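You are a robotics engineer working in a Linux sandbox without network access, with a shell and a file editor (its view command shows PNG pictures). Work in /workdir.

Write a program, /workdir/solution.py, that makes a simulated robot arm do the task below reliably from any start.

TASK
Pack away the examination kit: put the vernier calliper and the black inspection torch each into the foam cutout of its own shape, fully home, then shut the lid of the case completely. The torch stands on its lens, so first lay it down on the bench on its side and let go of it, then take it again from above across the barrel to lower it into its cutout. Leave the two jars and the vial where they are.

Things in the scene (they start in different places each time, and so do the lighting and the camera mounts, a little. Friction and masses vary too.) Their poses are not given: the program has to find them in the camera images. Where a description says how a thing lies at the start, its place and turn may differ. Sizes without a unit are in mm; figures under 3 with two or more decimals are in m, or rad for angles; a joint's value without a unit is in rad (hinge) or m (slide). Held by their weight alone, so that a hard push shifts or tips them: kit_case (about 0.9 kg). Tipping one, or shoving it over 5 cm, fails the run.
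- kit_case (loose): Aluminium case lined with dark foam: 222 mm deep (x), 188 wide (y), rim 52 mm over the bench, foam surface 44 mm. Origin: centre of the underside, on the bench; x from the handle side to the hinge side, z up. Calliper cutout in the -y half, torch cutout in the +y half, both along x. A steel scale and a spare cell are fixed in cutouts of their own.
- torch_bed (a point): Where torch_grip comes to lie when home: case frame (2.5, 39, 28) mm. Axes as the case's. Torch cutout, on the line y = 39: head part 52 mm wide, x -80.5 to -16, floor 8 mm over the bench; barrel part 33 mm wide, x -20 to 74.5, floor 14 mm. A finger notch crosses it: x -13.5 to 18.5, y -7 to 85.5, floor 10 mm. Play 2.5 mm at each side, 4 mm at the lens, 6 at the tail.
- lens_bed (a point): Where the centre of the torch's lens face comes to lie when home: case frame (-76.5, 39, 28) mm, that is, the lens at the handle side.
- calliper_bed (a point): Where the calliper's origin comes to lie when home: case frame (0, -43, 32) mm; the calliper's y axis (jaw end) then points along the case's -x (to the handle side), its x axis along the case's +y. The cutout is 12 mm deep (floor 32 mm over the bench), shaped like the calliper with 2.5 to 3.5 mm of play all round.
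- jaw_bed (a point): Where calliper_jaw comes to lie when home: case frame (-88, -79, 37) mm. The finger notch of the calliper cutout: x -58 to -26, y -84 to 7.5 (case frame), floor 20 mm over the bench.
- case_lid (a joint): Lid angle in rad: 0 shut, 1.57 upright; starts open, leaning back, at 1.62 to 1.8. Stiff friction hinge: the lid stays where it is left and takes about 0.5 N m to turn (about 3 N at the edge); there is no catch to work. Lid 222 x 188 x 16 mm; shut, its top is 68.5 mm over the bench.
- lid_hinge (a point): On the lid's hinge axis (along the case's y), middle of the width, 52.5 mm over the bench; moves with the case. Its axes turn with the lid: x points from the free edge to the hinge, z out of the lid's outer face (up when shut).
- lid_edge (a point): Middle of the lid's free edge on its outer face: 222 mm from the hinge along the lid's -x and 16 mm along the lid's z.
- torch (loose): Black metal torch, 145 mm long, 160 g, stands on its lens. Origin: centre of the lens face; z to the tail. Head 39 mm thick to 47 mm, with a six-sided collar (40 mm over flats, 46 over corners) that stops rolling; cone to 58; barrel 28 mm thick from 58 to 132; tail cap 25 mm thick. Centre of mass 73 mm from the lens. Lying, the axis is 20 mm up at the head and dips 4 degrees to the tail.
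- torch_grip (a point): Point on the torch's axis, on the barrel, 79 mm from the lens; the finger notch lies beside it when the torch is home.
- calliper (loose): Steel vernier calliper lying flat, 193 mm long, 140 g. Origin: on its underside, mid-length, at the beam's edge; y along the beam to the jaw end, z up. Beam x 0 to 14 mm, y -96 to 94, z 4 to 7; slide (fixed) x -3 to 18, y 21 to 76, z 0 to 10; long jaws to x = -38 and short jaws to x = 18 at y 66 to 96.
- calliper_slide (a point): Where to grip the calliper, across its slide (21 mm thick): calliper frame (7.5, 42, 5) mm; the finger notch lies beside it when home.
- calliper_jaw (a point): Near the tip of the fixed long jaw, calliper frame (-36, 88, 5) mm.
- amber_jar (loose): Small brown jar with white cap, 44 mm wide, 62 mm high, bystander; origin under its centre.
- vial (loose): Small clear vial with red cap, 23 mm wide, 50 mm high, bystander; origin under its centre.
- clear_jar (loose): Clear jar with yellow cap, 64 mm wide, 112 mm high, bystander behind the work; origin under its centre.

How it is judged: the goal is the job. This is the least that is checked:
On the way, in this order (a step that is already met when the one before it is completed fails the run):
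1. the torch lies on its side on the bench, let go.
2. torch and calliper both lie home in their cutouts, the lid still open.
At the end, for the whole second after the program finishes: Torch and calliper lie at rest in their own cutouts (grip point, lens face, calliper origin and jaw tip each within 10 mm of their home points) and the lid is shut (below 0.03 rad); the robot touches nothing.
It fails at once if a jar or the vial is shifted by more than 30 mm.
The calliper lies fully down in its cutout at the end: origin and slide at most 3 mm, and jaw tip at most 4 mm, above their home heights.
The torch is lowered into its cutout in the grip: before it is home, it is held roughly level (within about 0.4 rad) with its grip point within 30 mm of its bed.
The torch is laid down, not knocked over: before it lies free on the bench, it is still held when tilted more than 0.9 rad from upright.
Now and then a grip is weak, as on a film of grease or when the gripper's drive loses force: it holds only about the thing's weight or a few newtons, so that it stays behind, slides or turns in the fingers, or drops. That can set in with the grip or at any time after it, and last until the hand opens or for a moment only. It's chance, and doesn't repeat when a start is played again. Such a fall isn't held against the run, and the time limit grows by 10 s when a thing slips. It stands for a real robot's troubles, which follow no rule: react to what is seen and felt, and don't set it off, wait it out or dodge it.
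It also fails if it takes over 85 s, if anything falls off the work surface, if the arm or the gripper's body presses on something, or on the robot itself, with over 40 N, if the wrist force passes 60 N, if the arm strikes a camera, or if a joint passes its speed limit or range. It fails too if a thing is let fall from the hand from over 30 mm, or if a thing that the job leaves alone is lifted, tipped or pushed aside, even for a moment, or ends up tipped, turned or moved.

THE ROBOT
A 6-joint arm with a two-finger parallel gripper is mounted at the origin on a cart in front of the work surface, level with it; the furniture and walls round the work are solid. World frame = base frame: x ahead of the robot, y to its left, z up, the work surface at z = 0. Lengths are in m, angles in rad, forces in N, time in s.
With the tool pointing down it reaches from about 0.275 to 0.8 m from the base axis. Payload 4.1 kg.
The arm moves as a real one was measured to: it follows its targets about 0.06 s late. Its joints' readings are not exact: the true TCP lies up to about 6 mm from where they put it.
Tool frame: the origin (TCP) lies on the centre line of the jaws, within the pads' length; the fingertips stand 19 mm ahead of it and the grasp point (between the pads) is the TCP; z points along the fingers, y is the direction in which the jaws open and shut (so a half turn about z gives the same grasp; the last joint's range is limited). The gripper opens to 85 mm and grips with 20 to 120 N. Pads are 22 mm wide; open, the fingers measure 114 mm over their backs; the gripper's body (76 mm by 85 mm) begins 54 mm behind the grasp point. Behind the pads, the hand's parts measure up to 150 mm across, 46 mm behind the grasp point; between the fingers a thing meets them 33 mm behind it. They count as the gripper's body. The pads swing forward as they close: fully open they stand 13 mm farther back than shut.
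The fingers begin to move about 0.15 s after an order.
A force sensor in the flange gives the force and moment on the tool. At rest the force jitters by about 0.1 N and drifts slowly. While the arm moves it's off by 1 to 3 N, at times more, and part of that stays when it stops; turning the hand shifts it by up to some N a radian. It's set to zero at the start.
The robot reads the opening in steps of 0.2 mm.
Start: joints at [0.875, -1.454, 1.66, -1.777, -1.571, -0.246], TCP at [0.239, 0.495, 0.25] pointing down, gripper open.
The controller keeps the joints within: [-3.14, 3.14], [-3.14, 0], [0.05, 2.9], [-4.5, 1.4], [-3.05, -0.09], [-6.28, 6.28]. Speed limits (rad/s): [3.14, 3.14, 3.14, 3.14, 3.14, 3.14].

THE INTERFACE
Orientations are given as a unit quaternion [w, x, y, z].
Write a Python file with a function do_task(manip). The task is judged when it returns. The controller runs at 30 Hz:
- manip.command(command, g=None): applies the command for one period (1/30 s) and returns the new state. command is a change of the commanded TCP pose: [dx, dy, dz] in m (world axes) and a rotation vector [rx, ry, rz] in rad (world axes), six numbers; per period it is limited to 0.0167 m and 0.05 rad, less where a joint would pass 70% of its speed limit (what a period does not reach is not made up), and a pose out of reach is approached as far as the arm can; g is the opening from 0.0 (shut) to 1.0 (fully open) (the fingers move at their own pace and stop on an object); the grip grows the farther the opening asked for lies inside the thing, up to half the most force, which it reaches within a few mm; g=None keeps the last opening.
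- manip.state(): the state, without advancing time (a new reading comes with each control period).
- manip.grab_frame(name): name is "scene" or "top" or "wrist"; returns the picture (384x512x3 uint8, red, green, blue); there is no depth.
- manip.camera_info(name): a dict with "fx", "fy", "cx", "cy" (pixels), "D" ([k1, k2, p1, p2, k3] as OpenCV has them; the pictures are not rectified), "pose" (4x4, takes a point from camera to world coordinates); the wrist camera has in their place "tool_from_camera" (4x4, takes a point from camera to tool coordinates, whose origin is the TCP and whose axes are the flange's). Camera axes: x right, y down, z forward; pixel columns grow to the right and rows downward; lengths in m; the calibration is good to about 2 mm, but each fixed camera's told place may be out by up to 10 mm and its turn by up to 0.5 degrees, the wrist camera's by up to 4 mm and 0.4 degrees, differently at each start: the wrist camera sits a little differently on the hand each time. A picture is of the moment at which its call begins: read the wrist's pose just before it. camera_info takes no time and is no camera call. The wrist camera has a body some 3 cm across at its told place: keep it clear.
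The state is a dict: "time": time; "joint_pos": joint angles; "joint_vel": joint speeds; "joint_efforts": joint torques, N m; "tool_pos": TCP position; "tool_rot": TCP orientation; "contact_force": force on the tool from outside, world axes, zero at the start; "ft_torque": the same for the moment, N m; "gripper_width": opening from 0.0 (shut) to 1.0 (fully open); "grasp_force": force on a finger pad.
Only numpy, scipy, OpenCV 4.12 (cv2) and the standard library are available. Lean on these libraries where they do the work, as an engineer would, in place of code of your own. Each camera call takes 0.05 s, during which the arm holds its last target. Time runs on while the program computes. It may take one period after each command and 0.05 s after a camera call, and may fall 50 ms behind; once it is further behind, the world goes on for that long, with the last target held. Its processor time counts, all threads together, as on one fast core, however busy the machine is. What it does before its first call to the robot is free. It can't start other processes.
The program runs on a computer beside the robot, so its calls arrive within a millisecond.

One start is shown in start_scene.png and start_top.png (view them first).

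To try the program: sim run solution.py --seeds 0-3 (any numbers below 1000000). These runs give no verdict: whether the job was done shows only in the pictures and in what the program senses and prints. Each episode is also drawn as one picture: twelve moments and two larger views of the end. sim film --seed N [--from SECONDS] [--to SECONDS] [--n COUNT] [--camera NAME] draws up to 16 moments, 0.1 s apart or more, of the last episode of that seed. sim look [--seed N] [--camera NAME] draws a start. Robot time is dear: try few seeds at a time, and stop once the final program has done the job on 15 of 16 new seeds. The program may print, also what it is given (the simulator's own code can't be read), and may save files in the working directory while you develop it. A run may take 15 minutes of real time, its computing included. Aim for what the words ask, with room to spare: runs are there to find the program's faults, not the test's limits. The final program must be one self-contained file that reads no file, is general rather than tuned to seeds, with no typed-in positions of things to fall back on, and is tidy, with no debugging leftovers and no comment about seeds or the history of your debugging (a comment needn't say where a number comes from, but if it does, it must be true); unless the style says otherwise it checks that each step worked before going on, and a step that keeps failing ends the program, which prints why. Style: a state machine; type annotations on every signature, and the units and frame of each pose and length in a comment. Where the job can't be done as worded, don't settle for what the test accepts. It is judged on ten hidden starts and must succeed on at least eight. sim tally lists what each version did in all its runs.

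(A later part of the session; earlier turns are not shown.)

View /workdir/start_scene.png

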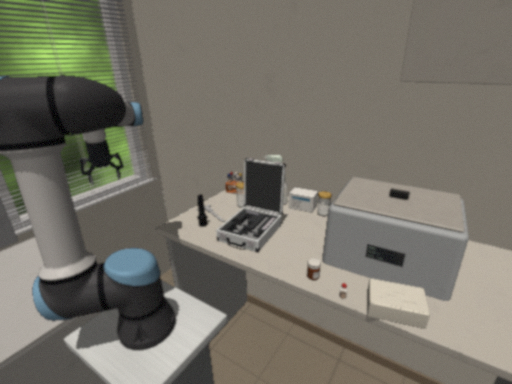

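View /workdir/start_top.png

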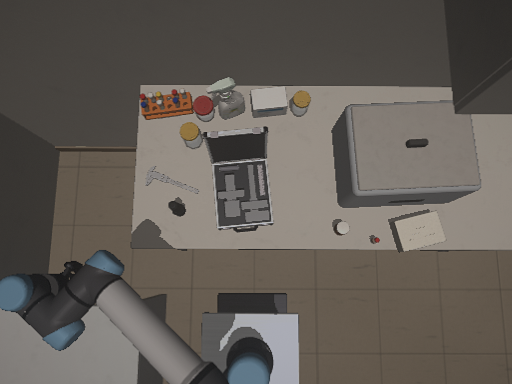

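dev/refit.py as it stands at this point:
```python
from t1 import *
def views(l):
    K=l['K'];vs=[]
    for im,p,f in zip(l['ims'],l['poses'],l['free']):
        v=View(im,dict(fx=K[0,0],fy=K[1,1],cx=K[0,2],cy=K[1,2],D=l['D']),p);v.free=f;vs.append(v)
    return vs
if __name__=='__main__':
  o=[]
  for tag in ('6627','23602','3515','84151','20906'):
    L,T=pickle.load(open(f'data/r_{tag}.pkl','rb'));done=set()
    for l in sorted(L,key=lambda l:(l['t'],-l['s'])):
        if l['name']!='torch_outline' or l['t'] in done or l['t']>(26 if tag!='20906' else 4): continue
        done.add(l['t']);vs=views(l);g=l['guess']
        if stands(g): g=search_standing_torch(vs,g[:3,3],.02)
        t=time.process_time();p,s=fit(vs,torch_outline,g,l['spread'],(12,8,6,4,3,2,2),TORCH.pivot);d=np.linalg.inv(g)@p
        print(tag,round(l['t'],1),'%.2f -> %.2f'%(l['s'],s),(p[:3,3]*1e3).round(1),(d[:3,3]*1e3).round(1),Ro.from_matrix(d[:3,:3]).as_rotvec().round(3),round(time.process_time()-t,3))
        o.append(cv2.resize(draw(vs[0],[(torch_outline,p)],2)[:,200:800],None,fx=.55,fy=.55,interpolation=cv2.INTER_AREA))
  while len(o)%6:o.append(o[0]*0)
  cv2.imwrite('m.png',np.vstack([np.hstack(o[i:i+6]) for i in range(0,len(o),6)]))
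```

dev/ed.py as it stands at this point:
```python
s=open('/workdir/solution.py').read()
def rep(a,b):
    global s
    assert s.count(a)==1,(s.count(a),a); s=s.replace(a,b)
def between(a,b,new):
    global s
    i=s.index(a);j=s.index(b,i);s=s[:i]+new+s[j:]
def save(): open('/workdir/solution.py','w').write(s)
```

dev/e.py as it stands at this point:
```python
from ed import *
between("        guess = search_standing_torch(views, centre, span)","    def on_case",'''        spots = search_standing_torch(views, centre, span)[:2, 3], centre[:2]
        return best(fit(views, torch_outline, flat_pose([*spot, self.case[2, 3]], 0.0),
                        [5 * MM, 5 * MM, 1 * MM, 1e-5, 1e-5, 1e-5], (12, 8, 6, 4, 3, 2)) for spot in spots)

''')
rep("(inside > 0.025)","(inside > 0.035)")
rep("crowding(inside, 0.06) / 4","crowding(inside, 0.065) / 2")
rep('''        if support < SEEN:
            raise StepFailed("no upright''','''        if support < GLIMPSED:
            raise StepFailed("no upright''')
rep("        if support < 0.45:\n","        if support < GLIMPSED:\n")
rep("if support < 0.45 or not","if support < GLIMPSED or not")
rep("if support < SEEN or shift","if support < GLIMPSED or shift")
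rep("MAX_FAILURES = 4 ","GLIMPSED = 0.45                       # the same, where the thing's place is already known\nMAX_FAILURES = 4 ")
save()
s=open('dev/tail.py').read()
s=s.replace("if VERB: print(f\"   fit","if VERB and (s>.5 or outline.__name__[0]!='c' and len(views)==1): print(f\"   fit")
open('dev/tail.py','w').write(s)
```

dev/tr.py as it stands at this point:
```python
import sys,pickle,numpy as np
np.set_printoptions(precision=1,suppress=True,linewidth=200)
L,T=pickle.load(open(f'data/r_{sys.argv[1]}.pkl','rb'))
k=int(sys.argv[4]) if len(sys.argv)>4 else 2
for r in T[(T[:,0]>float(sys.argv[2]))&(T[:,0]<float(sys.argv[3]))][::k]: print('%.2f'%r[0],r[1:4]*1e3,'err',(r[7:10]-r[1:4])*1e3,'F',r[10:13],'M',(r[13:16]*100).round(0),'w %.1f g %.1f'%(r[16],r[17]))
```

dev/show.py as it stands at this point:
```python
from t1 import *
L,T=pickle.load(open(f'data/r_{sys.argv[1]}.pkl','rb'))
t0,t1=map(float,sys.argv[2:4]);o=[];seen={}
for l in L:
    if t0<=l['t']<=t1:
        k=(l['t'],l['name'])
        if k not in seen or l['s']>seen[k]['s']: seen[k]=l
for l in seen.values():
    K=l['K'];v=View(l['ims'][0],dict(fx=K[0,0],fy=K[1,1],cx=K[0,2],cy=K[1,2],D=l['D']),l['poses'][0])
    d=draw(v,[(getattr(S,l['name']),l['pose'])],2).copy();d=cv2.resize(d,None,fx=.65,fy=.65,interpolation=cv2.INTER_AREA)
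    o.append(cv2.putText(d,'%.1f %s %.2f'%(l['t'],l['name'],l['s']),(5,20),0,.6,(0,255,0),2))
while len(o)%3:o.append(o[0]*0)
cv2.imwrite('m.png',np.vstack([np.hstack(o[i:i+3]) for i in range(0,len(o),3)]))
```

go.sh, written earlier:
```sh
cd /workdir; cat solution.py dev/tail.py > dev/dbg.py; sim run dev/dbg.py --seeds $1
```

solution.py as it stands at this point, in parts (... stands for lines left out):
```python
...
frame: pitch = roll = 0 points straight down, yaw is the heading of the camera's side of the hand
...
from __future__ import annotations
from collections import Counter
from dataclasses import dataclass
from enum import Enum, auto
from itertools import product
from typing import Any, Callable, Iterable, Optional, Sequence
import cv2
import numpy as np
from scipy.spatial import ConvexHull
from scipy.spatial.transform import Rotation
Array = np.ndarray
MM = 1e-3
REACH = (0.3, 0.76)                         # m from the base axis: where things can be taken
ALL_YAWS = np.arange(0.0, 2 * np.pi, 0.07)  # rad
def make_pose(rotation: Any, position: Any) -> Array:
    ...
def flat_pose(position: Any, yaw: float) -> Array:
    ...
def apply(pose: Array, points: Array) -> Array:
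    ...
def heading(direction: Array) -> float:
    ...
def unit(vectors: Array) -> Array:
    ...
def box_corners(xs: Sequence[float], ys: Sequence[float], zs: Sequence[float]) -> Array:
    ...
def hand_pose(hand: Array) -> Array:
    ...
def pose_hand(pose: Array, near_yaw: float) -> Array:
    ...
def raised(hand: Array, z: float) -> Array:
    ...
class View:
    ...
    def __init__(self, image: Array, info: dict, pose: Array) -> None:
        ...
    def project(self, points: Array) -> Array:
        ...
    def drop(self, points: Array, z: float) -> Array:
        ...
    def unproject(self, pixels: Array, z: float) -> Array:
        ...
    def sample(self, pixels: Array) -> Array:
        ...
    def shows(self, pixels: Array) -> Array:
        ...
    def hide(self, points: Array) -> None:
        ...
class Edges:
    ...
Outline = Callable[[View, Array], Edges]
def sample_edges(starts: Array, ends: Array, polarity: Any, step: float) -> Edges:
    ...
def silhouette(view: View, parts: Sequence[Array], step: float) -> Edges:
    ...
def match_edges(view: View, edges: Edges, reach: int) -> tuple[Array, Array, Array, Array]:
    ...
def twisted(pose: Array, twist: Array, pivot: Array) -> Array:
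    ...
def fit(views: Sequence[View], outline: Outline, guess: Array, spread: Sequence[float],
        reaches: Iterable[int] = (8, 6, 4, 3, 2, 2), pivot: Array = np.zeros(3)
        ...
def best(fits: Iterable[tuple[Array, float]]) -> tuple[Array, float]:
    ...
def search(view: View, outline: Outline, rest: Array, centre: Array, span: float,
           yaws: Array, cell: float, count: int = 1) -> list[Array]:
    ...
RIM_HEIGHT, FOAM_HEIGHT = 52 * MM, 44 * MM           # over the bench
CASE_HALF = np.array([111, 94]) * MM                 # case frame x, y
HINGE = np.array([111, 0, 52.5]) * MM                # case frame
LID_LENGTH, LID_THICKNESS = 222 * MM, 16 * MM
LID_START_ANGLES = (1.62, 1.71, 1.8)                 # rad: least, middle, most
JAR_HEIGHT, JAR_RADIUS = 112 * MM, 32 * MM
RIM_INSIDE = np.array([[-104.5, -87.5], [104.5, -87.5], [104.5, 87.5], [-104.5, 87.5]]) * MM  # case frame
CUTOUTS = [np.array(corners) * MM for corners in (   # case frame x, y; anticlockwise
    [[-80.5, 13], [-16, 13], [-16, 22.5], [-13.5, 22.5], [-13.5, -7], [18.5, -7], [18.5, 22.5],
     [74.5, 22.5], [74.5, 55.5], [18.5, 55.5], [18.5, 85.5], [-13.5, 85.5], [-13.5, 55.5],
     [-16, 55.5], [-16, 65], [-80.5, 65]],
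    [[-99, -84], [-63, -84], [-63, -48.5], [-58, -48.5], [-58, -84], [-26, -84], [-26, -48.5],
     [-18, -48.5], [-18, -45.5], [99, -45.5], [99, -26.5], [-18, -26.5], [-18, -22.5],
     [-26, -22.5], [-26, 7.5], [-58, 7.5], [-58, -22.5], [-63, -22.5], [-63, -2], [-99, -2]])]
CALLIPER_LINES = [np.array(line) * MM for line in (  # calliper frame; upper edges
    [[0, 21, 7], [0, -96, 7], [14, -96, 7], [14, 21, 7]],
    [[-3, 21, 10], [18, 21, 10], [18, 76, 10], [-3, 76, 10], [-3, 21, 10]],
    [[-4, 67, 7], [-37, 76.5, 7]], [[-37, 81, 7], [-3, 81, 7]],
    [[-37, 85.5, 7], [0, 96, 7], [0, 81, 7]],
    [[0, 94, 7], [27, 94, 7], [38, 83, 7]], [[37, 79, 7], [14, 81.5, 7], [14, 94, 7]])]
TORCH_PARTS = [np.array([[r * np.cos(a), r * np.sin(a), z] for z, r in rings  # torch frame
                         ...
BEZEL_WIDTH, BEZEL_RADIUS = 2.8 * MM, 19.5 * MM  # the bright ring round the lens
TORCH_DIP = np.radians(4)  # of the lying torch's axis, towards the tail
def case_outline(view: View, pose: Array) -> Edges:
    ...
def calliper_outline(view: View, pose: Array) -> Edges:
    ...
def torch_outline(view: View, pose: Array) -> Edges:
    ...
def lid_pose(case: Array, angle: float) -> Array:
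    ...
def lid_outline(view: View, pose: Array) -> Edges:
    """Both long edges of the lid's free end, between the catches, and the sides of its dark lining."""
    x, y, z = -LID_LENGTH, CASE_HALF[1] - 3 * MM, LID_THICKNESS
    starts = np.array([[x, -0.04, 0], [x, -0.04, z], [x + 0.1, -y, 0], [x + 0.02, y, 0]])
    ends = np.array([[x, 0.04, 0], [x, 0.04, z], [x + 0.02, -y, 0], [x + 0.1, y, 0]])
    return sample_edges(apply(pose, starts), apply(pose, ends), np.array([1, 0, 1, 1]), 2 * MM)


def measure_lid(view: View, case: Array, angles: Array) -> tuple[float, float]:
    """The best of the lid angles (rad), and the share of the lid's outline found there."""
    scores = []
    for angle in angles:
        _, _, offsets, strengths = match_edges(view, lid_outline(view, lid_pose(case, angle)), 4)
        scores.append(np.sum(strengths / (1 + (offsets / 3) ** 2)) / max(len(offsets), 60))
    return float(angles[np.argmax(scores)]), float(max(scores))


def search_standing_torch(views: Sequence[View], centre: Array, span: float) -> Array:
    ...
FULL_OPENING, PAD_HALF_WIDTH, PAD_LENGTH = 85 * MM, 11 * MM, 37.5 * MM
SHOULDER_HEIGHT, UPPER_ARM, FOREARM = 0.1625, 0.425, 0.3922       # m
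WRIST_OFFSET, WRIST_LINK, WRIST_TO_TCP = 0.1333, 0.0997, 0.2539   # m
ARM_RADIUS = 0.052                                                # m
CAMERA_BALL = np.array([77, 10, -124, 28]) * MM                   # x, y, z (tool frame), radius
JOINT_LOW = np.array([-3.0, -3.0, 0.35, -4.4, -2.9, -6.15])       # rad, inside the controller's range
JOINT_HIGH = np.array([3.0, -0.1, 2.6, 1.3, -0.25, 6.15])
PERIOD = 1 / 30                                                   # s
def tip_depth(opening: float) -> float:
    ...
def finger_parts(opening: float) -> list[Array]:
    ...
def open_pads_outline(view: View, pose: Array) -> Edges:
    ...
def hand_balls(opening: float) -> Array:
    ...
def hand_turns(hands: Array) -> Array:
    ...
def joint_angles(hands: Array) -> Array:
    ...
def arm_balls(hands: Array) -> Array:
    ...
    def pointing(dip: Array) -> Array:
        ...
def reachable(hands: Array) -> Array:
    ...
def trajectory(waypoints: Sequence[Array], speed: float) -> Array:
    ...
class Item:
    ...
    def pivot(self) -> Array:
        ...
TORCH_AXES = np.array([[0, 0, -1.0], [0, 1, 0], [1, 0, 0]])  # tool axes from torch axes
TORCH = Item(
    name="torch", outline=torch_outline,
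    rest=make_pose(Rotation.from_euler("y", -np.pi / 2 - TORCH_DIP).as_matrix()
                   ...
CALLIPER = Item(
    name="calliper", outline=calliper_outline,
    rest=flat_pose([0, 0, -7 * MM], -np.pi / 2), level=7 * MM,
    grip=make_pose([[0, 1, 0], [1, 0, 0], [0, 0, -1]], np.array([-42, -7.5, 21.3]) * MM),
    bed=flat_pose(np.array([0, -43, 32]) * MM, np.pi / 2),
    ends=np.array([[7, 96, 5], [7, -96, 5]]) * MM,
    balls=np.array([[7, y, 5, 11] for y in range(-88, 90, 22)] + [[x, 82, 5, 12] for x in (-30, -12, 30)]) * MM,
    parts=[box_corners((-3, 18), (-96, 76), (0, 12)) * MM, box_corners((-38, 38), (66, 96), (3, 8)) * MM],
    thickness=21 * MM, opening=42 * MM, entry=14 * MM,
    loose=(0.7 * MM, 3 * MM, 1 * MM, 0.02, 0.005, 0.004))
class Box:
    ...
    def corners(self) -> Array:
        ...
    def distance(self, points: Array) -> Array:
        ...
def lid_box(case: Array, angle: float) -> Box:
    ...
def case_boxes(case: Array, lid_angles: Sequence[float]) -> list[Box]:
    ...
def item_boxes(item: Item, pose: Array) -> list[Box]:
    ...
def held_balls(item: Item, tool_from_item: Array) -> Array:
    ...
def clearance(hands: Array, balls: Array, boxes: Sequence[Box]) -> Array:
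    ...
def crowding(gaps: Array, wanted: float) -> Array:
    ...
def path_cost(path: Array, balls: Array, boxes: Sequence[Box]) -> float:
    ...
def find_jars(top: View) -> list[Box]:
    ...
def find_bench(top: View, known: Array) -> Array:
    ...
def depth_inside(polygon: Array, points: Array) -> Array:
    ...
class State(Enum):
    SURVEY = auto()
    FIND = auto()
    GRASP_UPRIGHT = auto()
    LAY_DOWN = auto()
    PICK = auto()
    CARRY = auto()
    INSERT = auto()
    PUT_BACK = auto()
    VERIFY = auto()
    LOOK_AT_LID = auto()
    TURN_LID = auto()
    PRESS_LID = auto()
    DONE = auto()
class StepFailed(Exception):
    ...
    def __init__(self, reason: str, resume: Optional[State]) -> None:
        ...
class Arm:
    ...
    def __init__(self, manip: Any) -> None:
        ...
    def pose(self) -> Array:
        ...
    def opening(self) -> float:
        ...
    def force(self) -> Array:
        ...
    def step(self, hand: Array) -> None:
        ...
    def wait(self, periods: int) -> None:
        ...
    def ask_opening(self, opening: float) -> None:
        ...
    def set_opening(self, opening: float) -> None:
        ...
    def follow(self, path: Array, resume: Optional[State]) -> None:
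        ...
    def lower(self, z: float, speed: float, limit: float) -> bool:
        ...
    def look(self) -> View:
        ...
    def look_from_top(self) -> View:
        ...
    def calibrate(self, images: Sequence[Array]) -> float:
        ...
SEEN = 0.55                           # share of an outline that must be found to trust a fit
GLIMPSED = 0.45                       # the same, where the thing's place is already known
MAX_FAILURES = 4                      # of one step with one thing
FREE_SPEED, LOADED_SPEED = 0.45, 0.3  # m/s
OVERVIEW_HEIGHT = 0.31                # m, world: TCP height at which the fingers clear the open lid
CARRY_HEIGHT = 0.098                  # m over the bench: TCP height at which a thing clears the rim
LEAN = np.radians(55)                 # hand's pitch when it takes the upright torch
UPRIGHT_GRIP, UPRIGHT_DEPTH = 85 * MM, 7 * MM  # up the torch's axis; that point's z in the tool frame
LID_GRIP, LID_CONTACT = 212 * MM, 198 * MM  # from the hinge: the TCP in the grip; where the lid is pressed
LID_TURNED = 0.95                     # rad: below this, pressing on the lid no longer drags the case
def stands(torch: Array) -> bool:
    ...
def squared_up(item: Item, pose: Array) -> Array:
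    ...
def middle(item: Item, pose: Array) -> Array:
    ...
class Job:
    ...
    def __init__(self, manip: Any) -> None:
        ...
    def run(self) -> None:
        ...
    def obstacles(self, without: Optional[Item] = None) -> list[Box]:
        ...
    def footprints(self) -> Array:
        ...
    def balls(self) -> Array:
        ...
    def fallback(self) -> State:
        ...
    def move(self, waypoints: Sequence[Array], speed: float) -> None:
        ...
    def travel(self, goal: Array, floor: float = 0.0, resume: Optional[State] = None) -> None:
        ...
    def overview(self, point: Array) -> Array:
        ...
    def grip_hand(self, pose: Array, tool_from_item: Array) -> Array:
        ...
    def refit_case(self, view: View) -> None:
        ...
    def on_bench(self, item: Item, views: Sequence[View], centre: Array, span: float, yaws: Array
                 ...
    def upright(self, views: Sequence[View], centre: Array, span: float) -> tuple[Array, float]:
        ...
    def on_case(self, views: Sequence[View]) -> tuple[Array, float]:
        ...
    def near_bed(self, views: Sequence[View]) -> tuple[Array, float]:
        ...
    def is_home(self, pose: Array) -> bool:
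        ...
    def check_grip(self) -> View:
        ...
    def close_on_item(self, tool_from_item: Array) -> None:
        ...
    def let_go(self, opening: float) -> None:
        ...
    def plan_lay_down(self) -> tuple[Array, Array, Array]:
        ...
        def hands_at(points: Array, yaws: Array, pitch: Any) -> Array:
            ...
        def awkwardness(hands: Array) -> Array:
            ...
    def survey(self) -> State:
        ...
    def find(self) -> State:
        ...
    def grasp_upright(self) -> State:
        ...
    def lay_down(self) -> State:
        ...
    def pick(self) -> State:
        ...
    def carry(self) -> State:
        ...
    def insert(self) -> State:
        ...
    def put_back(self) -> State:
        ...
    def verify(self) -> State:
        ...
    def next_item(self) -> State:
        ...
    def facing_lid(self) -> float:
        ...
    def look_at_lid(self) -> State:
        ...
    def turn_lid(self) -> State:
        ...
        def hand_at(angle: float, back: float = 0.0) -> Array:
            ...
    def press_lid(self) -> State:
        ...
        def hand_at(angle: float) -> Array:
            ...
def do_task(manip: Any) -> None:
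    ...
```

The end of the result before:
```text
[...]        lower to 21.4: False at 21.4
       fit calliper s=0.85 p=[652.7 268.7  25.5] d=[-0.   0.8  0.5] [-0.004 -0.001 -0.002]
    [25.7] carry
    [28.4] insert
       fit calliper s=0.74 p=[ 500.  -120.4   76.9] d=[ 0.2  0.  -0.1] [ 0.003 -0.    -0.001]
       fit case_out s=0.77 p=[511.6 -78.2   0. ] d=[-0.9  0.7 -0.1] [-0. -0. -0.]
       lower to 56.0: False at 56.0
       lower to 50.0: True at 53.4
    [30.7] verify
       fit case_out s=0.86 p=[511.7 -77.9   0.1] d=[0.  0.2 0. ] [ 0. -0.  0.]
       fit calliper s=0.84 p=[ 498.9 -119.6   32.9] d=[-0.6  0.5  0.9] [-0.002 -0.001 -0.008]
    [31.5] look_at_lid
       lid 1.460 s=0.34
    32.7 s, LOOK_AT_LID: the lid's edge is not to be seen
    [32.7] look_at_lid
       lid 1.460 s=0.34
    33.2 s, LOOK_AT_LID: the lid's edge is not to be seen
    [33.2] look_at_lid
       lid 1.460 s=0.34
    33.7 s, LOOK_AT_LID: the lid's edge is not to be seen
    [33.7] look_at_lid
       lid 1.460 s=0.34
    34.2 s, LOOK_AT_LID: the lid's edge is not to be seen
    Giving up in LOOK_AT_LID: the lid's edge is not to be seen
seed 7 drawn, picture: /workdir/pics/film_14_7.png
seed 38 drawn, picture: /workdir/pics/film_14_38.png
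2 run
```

```bash
cd /workdir; cat > dev/a8.py <<'E'
from refit import *
o=[]
for tag in sys.argv[1:]:
    L,T=pickle.load(open(f'data/r_{tag}.pkl','rb'));l=[l for l in L if l['name']=='lid_outline'][0];v=views(l)[0]
    A=np.arange(1.4,1.86,.01);print([(round(a,2),round(measure_lid(v,l['case'],np.array([a]))[1],2)) for a in A.tolist()])
    a,s=measure_lid(v,l['case'],np.arange(1.55,1.86,.005));print(a,s)
    o.append(draw(v,[(lid_outline,lid_pose(l['case'],a))],2))
cv2.imwrite('m.png',np.hstack(o))
E
python3 dev/a8.py 6627 20906
```

View /workdir/m.png

```text
[(1.4, 0.11), (1.41, 0.16), (1.42, 0.2), (1.43, 0.14), (1.44, 0.2), (1.45, 0.27), (1.46, 0.31), (1.47, 0.12), (1.48, 0.12), (1.49, 0.13), (1.5, 0.13), (1.51, 0.13), (1.52, 0.13), (1.53, 0.14), (1.54, 0.14), (1.55, 0.13), (1.56, 0.13), (1.57, 0.12), (1.58, 0.1), (1.59, 0.11), (1.6, 0.12), (1.61, 0.11), (1.62, 0.11), (1.63, 0.11), (1.64, 0.1), (1.65, 0.1), (1.66, 0.1), (1.67, 0.1), (1.68, 0.17), (1.69, 0.19), (1.7, 0.21), (1.71, 0.21), (1.72, 0.16), (1.73, 0.03), (1.74, 0.05), (1.75, 0.05), (1.76, 0.06), (1.77, 0.1), (1.78, 0.21), (1.79, 0.19), (1.8, 0.1), (1.81, 0.11), (1.82, 0.11), (1.83, 0.12), (1.84, 0.12), (1.85, 0.25), (1.86, 0.35)]
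1.8599999999999934 0.34895806679953745
[(1.4, 0.15), (1.41, 0.15), (1.42, 0.21), (1.43, 0.2), (1.44, 0.11), (1.45, 0.3), (1.46, 0.34), (1.47, 0.16), (1.48, 0.14), (1.49, 0.13), (1.5, 0.13), (1.51, 0.15), (1.52, 0.15), (1.53, 0.14), (1.54, 0.15), (1.55, 0.15), (1.56, 0.14), (1.57, 0.15), (1.58, 0.16), (1.59, 0.28), (1.6, 0.25), (1.61, 0.15), (1.62, 0.11), (1.63, 0.11), (1.64, 0.17), (1.65, 0.22), (1.66, 0.2), (1.67, 0.25), (1.68, 0.15), (1.69, 0.05), (1.7, 0.03), (1.71, 0.05), (1.72, 0.07), (1.73, 0.08), (1.74, 0.1), (1.75, 0.13), (1.76, 0.15), (1.77, 0.14), (1.78, 0.15), (1.79, 0.16), (1.8, 0.16), (1.81, 0.19), (1.82, 0.2), (1.83, 0.18), (1.84, 0.16), (1.85, 0.15), (1.86, 0.16)]
1.5899999999999992 0.2835250490876654
```

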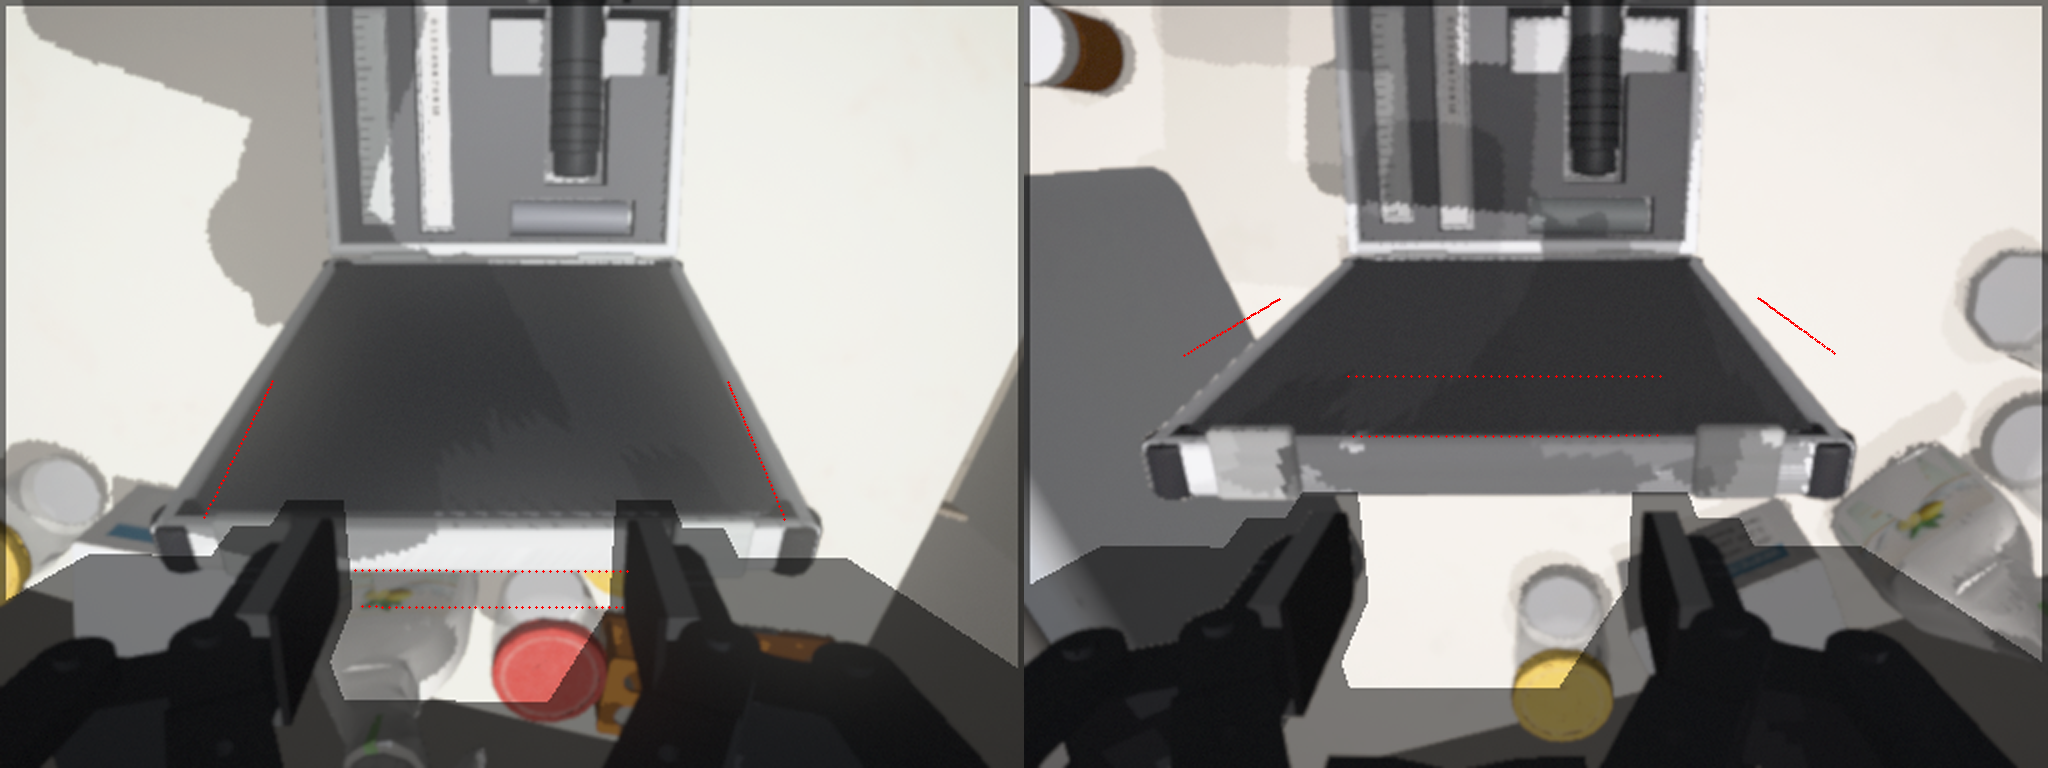

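```bash
cd /workdir; cat > dev/e.py <<'E'
from ed import *
between('''    """Both long edges of the lid''',"def measure_lid",'''    """Both long edges of the lid's free end, between the catches, and the lid's sides near that end."""
    x, y, z = -LID_LENGTH, CASE_HALF[1], LID_THICKNESS
    starts = np.array([[x, 0.04, 0], [x, 0.04, z], [x + 0.02, -y, 0], [x + 0.02, y, 0]])
    ends = np.array([[x, -0.04, 0], [x, -0.04, z], [x + 0.06, -y, 0], [x + 0.06, y, 0]])
    return sample_edges(apply(pose, starts), apply(pose, ends), np.array([1, 0, 0, 0]), 2 * MM)


''')
save()
E
python3 dev/e.py; python3 dev/a8.py 6627 20906; sh dev/go.sh 38 | tail -22
```

```text
[(1.4, 0.2), (1.41, 0.14), (1.42, 0.15), (1.43, 0.3), (1.44, 0.32), (1.45, 0.23), (1.46, 0.16), (1.47, 0.12), (1.48, 0.12), (1.49, 0.13), (1.5, 0.13), (1.51, 0.12), (1.52, 0.12), (1.53, 0.13), (1.54, 0.14), (1.55, 0.14), (1.56, 0.15), (1.57, 0.15), (1.58, 0.13), (1.59, 0.15), (1.6, 0.16), (1.61, 0.15), (1.62, 0.15), (1.63, 0.16), (1.64, 0.16), (1.65, 0.14), (1.66, 0.14), (1.67, 0.15), (1.68, 0.25), (1.69, 0.28), (1.7, 0.31), (1.71, 0.31), (1.72, 0.23), (1.73, 0.06), (1.74, 0.08), (1.75, 0.19), (1.76, 0.36), (1.77, 0.53), (1.78, 0.65), (1.79, 0.75), (1.8, 0.45), (1.81, 0.37), (1.82, 0.43), (1.83, 0.45), (1.84, 0.41), (1.85, 0.33), (1.86, 0.34)]
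1.784999999999995 0.8296555525843099
[(1.4, 0.34), (1.41, 0.33), (1.42, 0.2), (1.43, 0.21), (1.44, 0.47), (1.45, 0.26), (1.46, 0.18), (1.47, 0.21), (1.48, 0.21), (1.49, 0.21), (1.5, 0.2), (1.51, 0.22), (1.52, 0.2), (1.53, 0.19), (1.54, 0.2), (1.55, 0.21), (1.56, 0.2), (1.57, 0.2), (1.58, 0.21), (1.59, 0.37), (1.6, 0.33), (1.61, 0.2), (1.62, 0.14), (1.63, 0.11), (1.64, 0.1), (1.65, 0.19), (1.66, 0.56), (1.67, 0.64), (1.68, 0.43), (1.69, 0.25), (1.7, 0.31), (1.71, 0.23), (1.72, 0.19), (1.73, 0.23), (1.74, 0.51), (1.75, 0.51), (1.76, 0.27), (1.77, 0.26), (1.78, 0.28), (1.79, 0.3), (1.8, 0.28), (1.81, 0.3), (1.82, 0.31), (1.83, 0.3), (1.84, 0.26), (1.85, 0.21), (1.86, 0.18)]
1.6649999999999976 0.6920228565015257
       fit calliper s=0.86 p=[513.1 303.3   0.6] d=[-0.8  1.1  0.2] [-0.     0.     0.008]
       lower to 21.9: False at 21.9
       fit calliper s=0.88 p=[513.3 303.4  25.8] d=[0.  0.3 0.2] [ 0. -0. -0.]
    [28.9] carry
    [32.5] insert
       fit calliper s=0.85 p=[524.7   1.6  77.3] d=[0.  0.2 0.1] [-0.001 -0.     0.   ]
       fit case_out s=0.74 p=[511.2  43.1   0.3] d=[-0.6  0.6 -0.1] [-0.    -0.     0.001]
       lower to 56.3: False at 56.3
       lower to 50.3: True at 53.9
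    [34.8] verify
       fit case_out s=0.80 p=[510.9  43.2   0.5] d=[-0.2  0.2  0.2] [ 0.    -0.    -0.001]
       fit calliper s=0.87 p=[523.8   2.8  31.5] d=[ 0.6 -0.1 -1. ] [ 0.003 -0.003  0.003]
    [35.5] look_at_lid
       lid 1.785 s=0.82
    [36.8] turn_lid
    [42.8] look_at_lid
       lid 1.005 s=0.66
    [44.4] press_lid
       lower to 84.0: True at 88.2
    Kit packed and lid shut after 50.7 s
seed 38 drawn, picture: /workdir/pics/film_15_38.png
1 run
```

```bash
cd /workdir; python3 dev/tr.py 6627 38 47.5 5; python3 dev/show.py 6627 36 46
```

View /workdir/m.png

View /workdir/pics/film_15_38.png

```text
38.03 [674.2  95.  307.9] err [-1.  -0.2  1.5] F [ 0.6  0.5 -0.2] M [ 17. -30.   2.] w 50.0 g 0.0
38.20 [673.8  94.9 292.4] err [1.1 0.1 6. ] F [0.3 0.5 1.5] M [ 10. -40.   3.] w 50.0 g 0.0
38.37 [669.3  93.5 268.9] err [1.3 0.4 6.3] F [ 1.  -0.5 -0.2] M [  9. -36.   3.] w 50.0 g 0.0
38.53 [667.2  92.8 258.7] err [0.1 0.1 0.9] F [ 1.  -0.2 -0.8] M [ 10. -35.   5.] w 50.0 g 0.0
38.70 [667.1  92.8 258.5] err [-0.  0. -0.] F [0.7 0.5 0.3] M [ 12. -34.   5.] w 50.0 g 0.0
38.87 [667.1  92.8 258.5] err [-0. -0. -0.] F [0.8 0.4 0.1] M [ 10. -36.   2.] w 48.7 g 0.0
39.03 [667.1  92.8 258.5] err [-0.  0.  0.] F [0.9 0.5 0.1] M [ 11. -36.   4.] w 24.3 g 0.0
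39.20 [667.1  92.8 258.4] err [0.1 0.  0.2] F [2.1 0.6 1.7] M [ 13. -36.  10.] w 15.1 g 60.1
39.37 [662.8  91.4 259.4] err [ 2.4  0.8 -0.3] F [3.7 2.2 5.8] M [ 37. -22.   4.] w 15.1 g 60.6
39.53 [650.9  87.6 261.8] err [ 3.8  1.3 -0.5] F [1.6 1.5 2.2] M [ 30. -35.   3.] w 15.1 g 60.2
39.70 [638.4  83.6 263.6] err [ 3.7  1.3 -0.2] F [1.5 1.4 1.3] M [ 35. -37.  -2.] w 15.1 g 60.0
39.87 [625.7  79.6 264.5] err [3.7 1.3 0. ] F [2.4 1.7 1.5] M [ 38. -26.  -5.] w 15.1 g 60.0
40.03 [613.   75.6 264.6] err [3.7 1.3 0.3] F [2.1 3.2 1.6] M [ 36. -13.  -5.] w 15.1 g 60.0
40.20 [600.3  71.6 263.8] err [3.7 1.3 0.5] F [0.6 2.  1.5] M [36. -0. -9.] w 15.1 g 60.0
40.37 [587.7  67.6 262.2] err [3.7 1.3 0.8] F [1.1 3.1 1.7] M [31. 13. -4.] w 15.1 g 60.0
40.53 [575.2  63.6 259.8] err [3.6 1.3 1. ] F [0.4 2.7 1.7] M [26. 25.  1.] w 15.1 g 60.0
40.70 [562.8  59.7 256.6] err [3.6 1.3 1.3] F [-0.3  2.9  2.3] M [18. 32.  7.] w 15.1 g 60.0
40.87 [550.7  55.9 252.6] err [3.5 1.2 1.5] F [-0.   2.7  2.5] M [ 7. 41.  8.] w 15.1 g 60.0
41.03 [538.8  52.1 247.8] err [3.4 1.2 1.7] F [1.  3.1 2.4] M [-1. 49. 17.] w 15.1 g 60.0
41.20 [527.3  48.4 242.2] err [3.4 1.1 2. ] F [0.3 2.3 2.7] M [-10.  51.  18.] w 15.1 g 60.0
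41.37 [516.1  44.9 235.8] err [3.3 1.1 2.2] F [-0.   2.5  2.4] M [-18.  55.  20.] w 15.1 g 60.0
41.53 [507.1  42.  230.1] err [2.  0.7 1.5] F [0.2 1.  2.2] M [-30.  45.  13.] w 15.1 g 60.0
41.70 [505.4  41.5 228.9] err [0.1 0.  0.3] F [-0.1  1.3  1.8] M [-32.  44.  19.] w 15.1 g 60.0
41.87 [505.4  41.5 228.9] err [0.  0.  0.2] F [-0.6 -0.2 -1.6] M [-32. 112.   1.] w 16.4 g 0.0
42.03 [505.4  41.5 228.9] err [-0. -0.  0.] F [-0.1 -0.1  0.2] M [-30.  88.   0.] w 39.4 g 0.0
42.20 [505.3  41.5 229. ] err [ 0.   0.  -0.1] F [0.1 0.2 0.2] M [-29.  88.   0.] w 40.1 g 0.0
42.37 [498.9  39.4 238.4] err [ 3.  1. -5.] F [ 0.7  0.7 -1.3] M [-29.  95.  -1.] w 40.1 g 0.0
42.53 [482.9  34.3 261.9] err [ 4.3  1.4 -6.4] F [-1.4 -0.2  0.9] M [-24.  93.  -2.] w 40.1 g 0.0
42.70 [477.7  32.7 269.6] err [ 0.5  0.1 -0.1] F [-0.1 -0.5  0.4] M [-26.  92.  -0.] w 40.1 g 0.0
42.87 [477.7  32.7 269.6] err [-0.  -0.   0.1] F [-0.1 -0.2 -0.3] M [-28.  92.  -1.] w 40.1 g 0.0
43.03 [478.4  32.9 270.5] err [-0.6  0.1 -0.7] F [-1.1 -0.1 -0. ] M [-27.  99.   5.] w 45.9 g 0.0
43.20 [480.6  33.6 273.1] err [-0.7 -0.2 -0.8] F [-0.  -0.1  0.3] M [-43.  75.  -3.] w 60.0 g 0.0
43.37 [482.8  34.3 275.7] err [-0.6 -0.4 -0.7] F [0.6 0.1 0.1] M [-50.  51.   1.] w 60.0 g 0.0
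43.53 [485.   35.  278.4] err [-0.6 -0.4 -0.8] F [-0.   0.3 -0.3] M [-50.  31.   3.] w 60.0 g 0.0
43.70 [487.3  35.7 281. ] err [-0.5 -0.3 -0.7] F [ 0.2  1.1 -0.3] M [-42.  14.   2.] w 60.0 g 0.0
43.87 [489.5  36.4 283.7] err [-0.6 -0.3 -0.8] F [0.4 0.6 0.2] M [-26.   2.   3.] w 60.0 g 0.0
44.03 [491.7  37.1 286.4] err [-0.5 -0.3 -0.8] F [ 0.   0.8 -0.1] M [-14.  -7.   2.] w 60.0 g 0.0
44.20 [493.4  37.7 288.3] err [-0.3  0.  -0.4] F [-0.7  1.2  0.2] M [ 6. -2.  3.] w 60.0 g 0.0
44.37 [493.6  37.7 288.6] err [-0.   0.2  0. ] F [ 0.8  1.5 -0. ] M [ 5. -0.  6.] w 60.0 g 0.0
44.58 [493.6  37.7 288.6] err [-0.  0. -0.] F [ 0.6  1.5 -0.1] M [ 4. -1.  7.] w 60.0 g 0.0
44.75 [493.6  37.7 288.6] err [-0. -0. -0.] F [ 0.4  1.4 -0.2] M [ 8. -2.  5.] w 44.5 g 0.0
44.92 [493.6  37.7 288.6] err [ 0. -0.  0.] F [ 0.5  1.6 -0.1] M [ 6. -0.  5.] w 19.5 g 0.0
45.08 [493.6  37.7 288.6] err [-0. -0.  0.] F [0.6 1.6 0.1] M [ 4. -0.  5.] w 0.0 g 0.0
45.25 [495.2  38.3 288.6] err [-1.2 -0.4  0. ] F [ 0.   1.2 -0.1] M [2. 6. 5.] w 0.0 g 0.0
45.42 [516.   44.8 288.6] err [-8.1 -2.6  0.2] F [-1.6  0.8  0.6] M [-1. 11.  4.] w 0.0 g 0.0
45.58 [545.7  54.2 286.5] err [-7.6 -2.5  1.6] F [-0.   1.1 -0.5] M [ 5. -7.  4.] w 0.0 g 0.0
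45.75 [556.   57.5 266.4] err [-0.7 -0.3  7. ] F [2.  1.3 0.7] M [  9. -14.   6.] w 0.0 g 0.0
45.92 [556.1  57.5 256.2] err [-0.2  0.   0.4] F [ 0.6  1.  -0.6] M [ 2. -3.  3.] w 0.0 g 0.0
46.08 [556.   57.5 256.1] err [ 0. -0. -0.] F [0.4 1.3 0.5] M [ 4. -3.  5.] w 0.0 g 0.0
46.25 [551.   55.9 253.7] err [2.5 0.8 1.1] F [1.2 1.8 0.2] M [  6. -10.   5.] w 0.0 g 0.0
46.42 [537.5  51.6 246.7] err [4.1 1.3 2.2] F [ 0.5  1.4 -0. ] M [ 6. -3.  5.] w 0.0 g 0.0
46.58 [523.8  47.3 238.2] err [3.8 1.2 2.6] F [0.7 1.4 0.9] M [ 11. -39.   3.] w 0.0 g 1.7
46.75 [510.9  43.2 228.6] err [3.7 1.2 3.1] F [1.3 2.  2.8] M [28. -2.  4.] w 0.0 g 0.8
46.92 [498.8  39.4 217.8] err [3.4 1.1 3.4] F [0.5 2.2 1.8] M [21.  0.  5.] w -0.0 g 0.8
47.08 [487.6  35.8 206. ] err [3.2 1.  3.6] F [0.6 2.6 2.7] M [19.  5.  3.] w -0.0 g 0.7
47.25 [477.4  32.6 193.2] err [2.9 0.9 3.9] F [0.4 1.5 2.6] M [18. 10.  4.] w -0.0 g 0.7
47.42 [468.2  29.7 179.6] err [2.5 0.8 4.1] F [-0.4  2.1  1.5] M [12. 15.  2.] w -0.0 g 0.6
```

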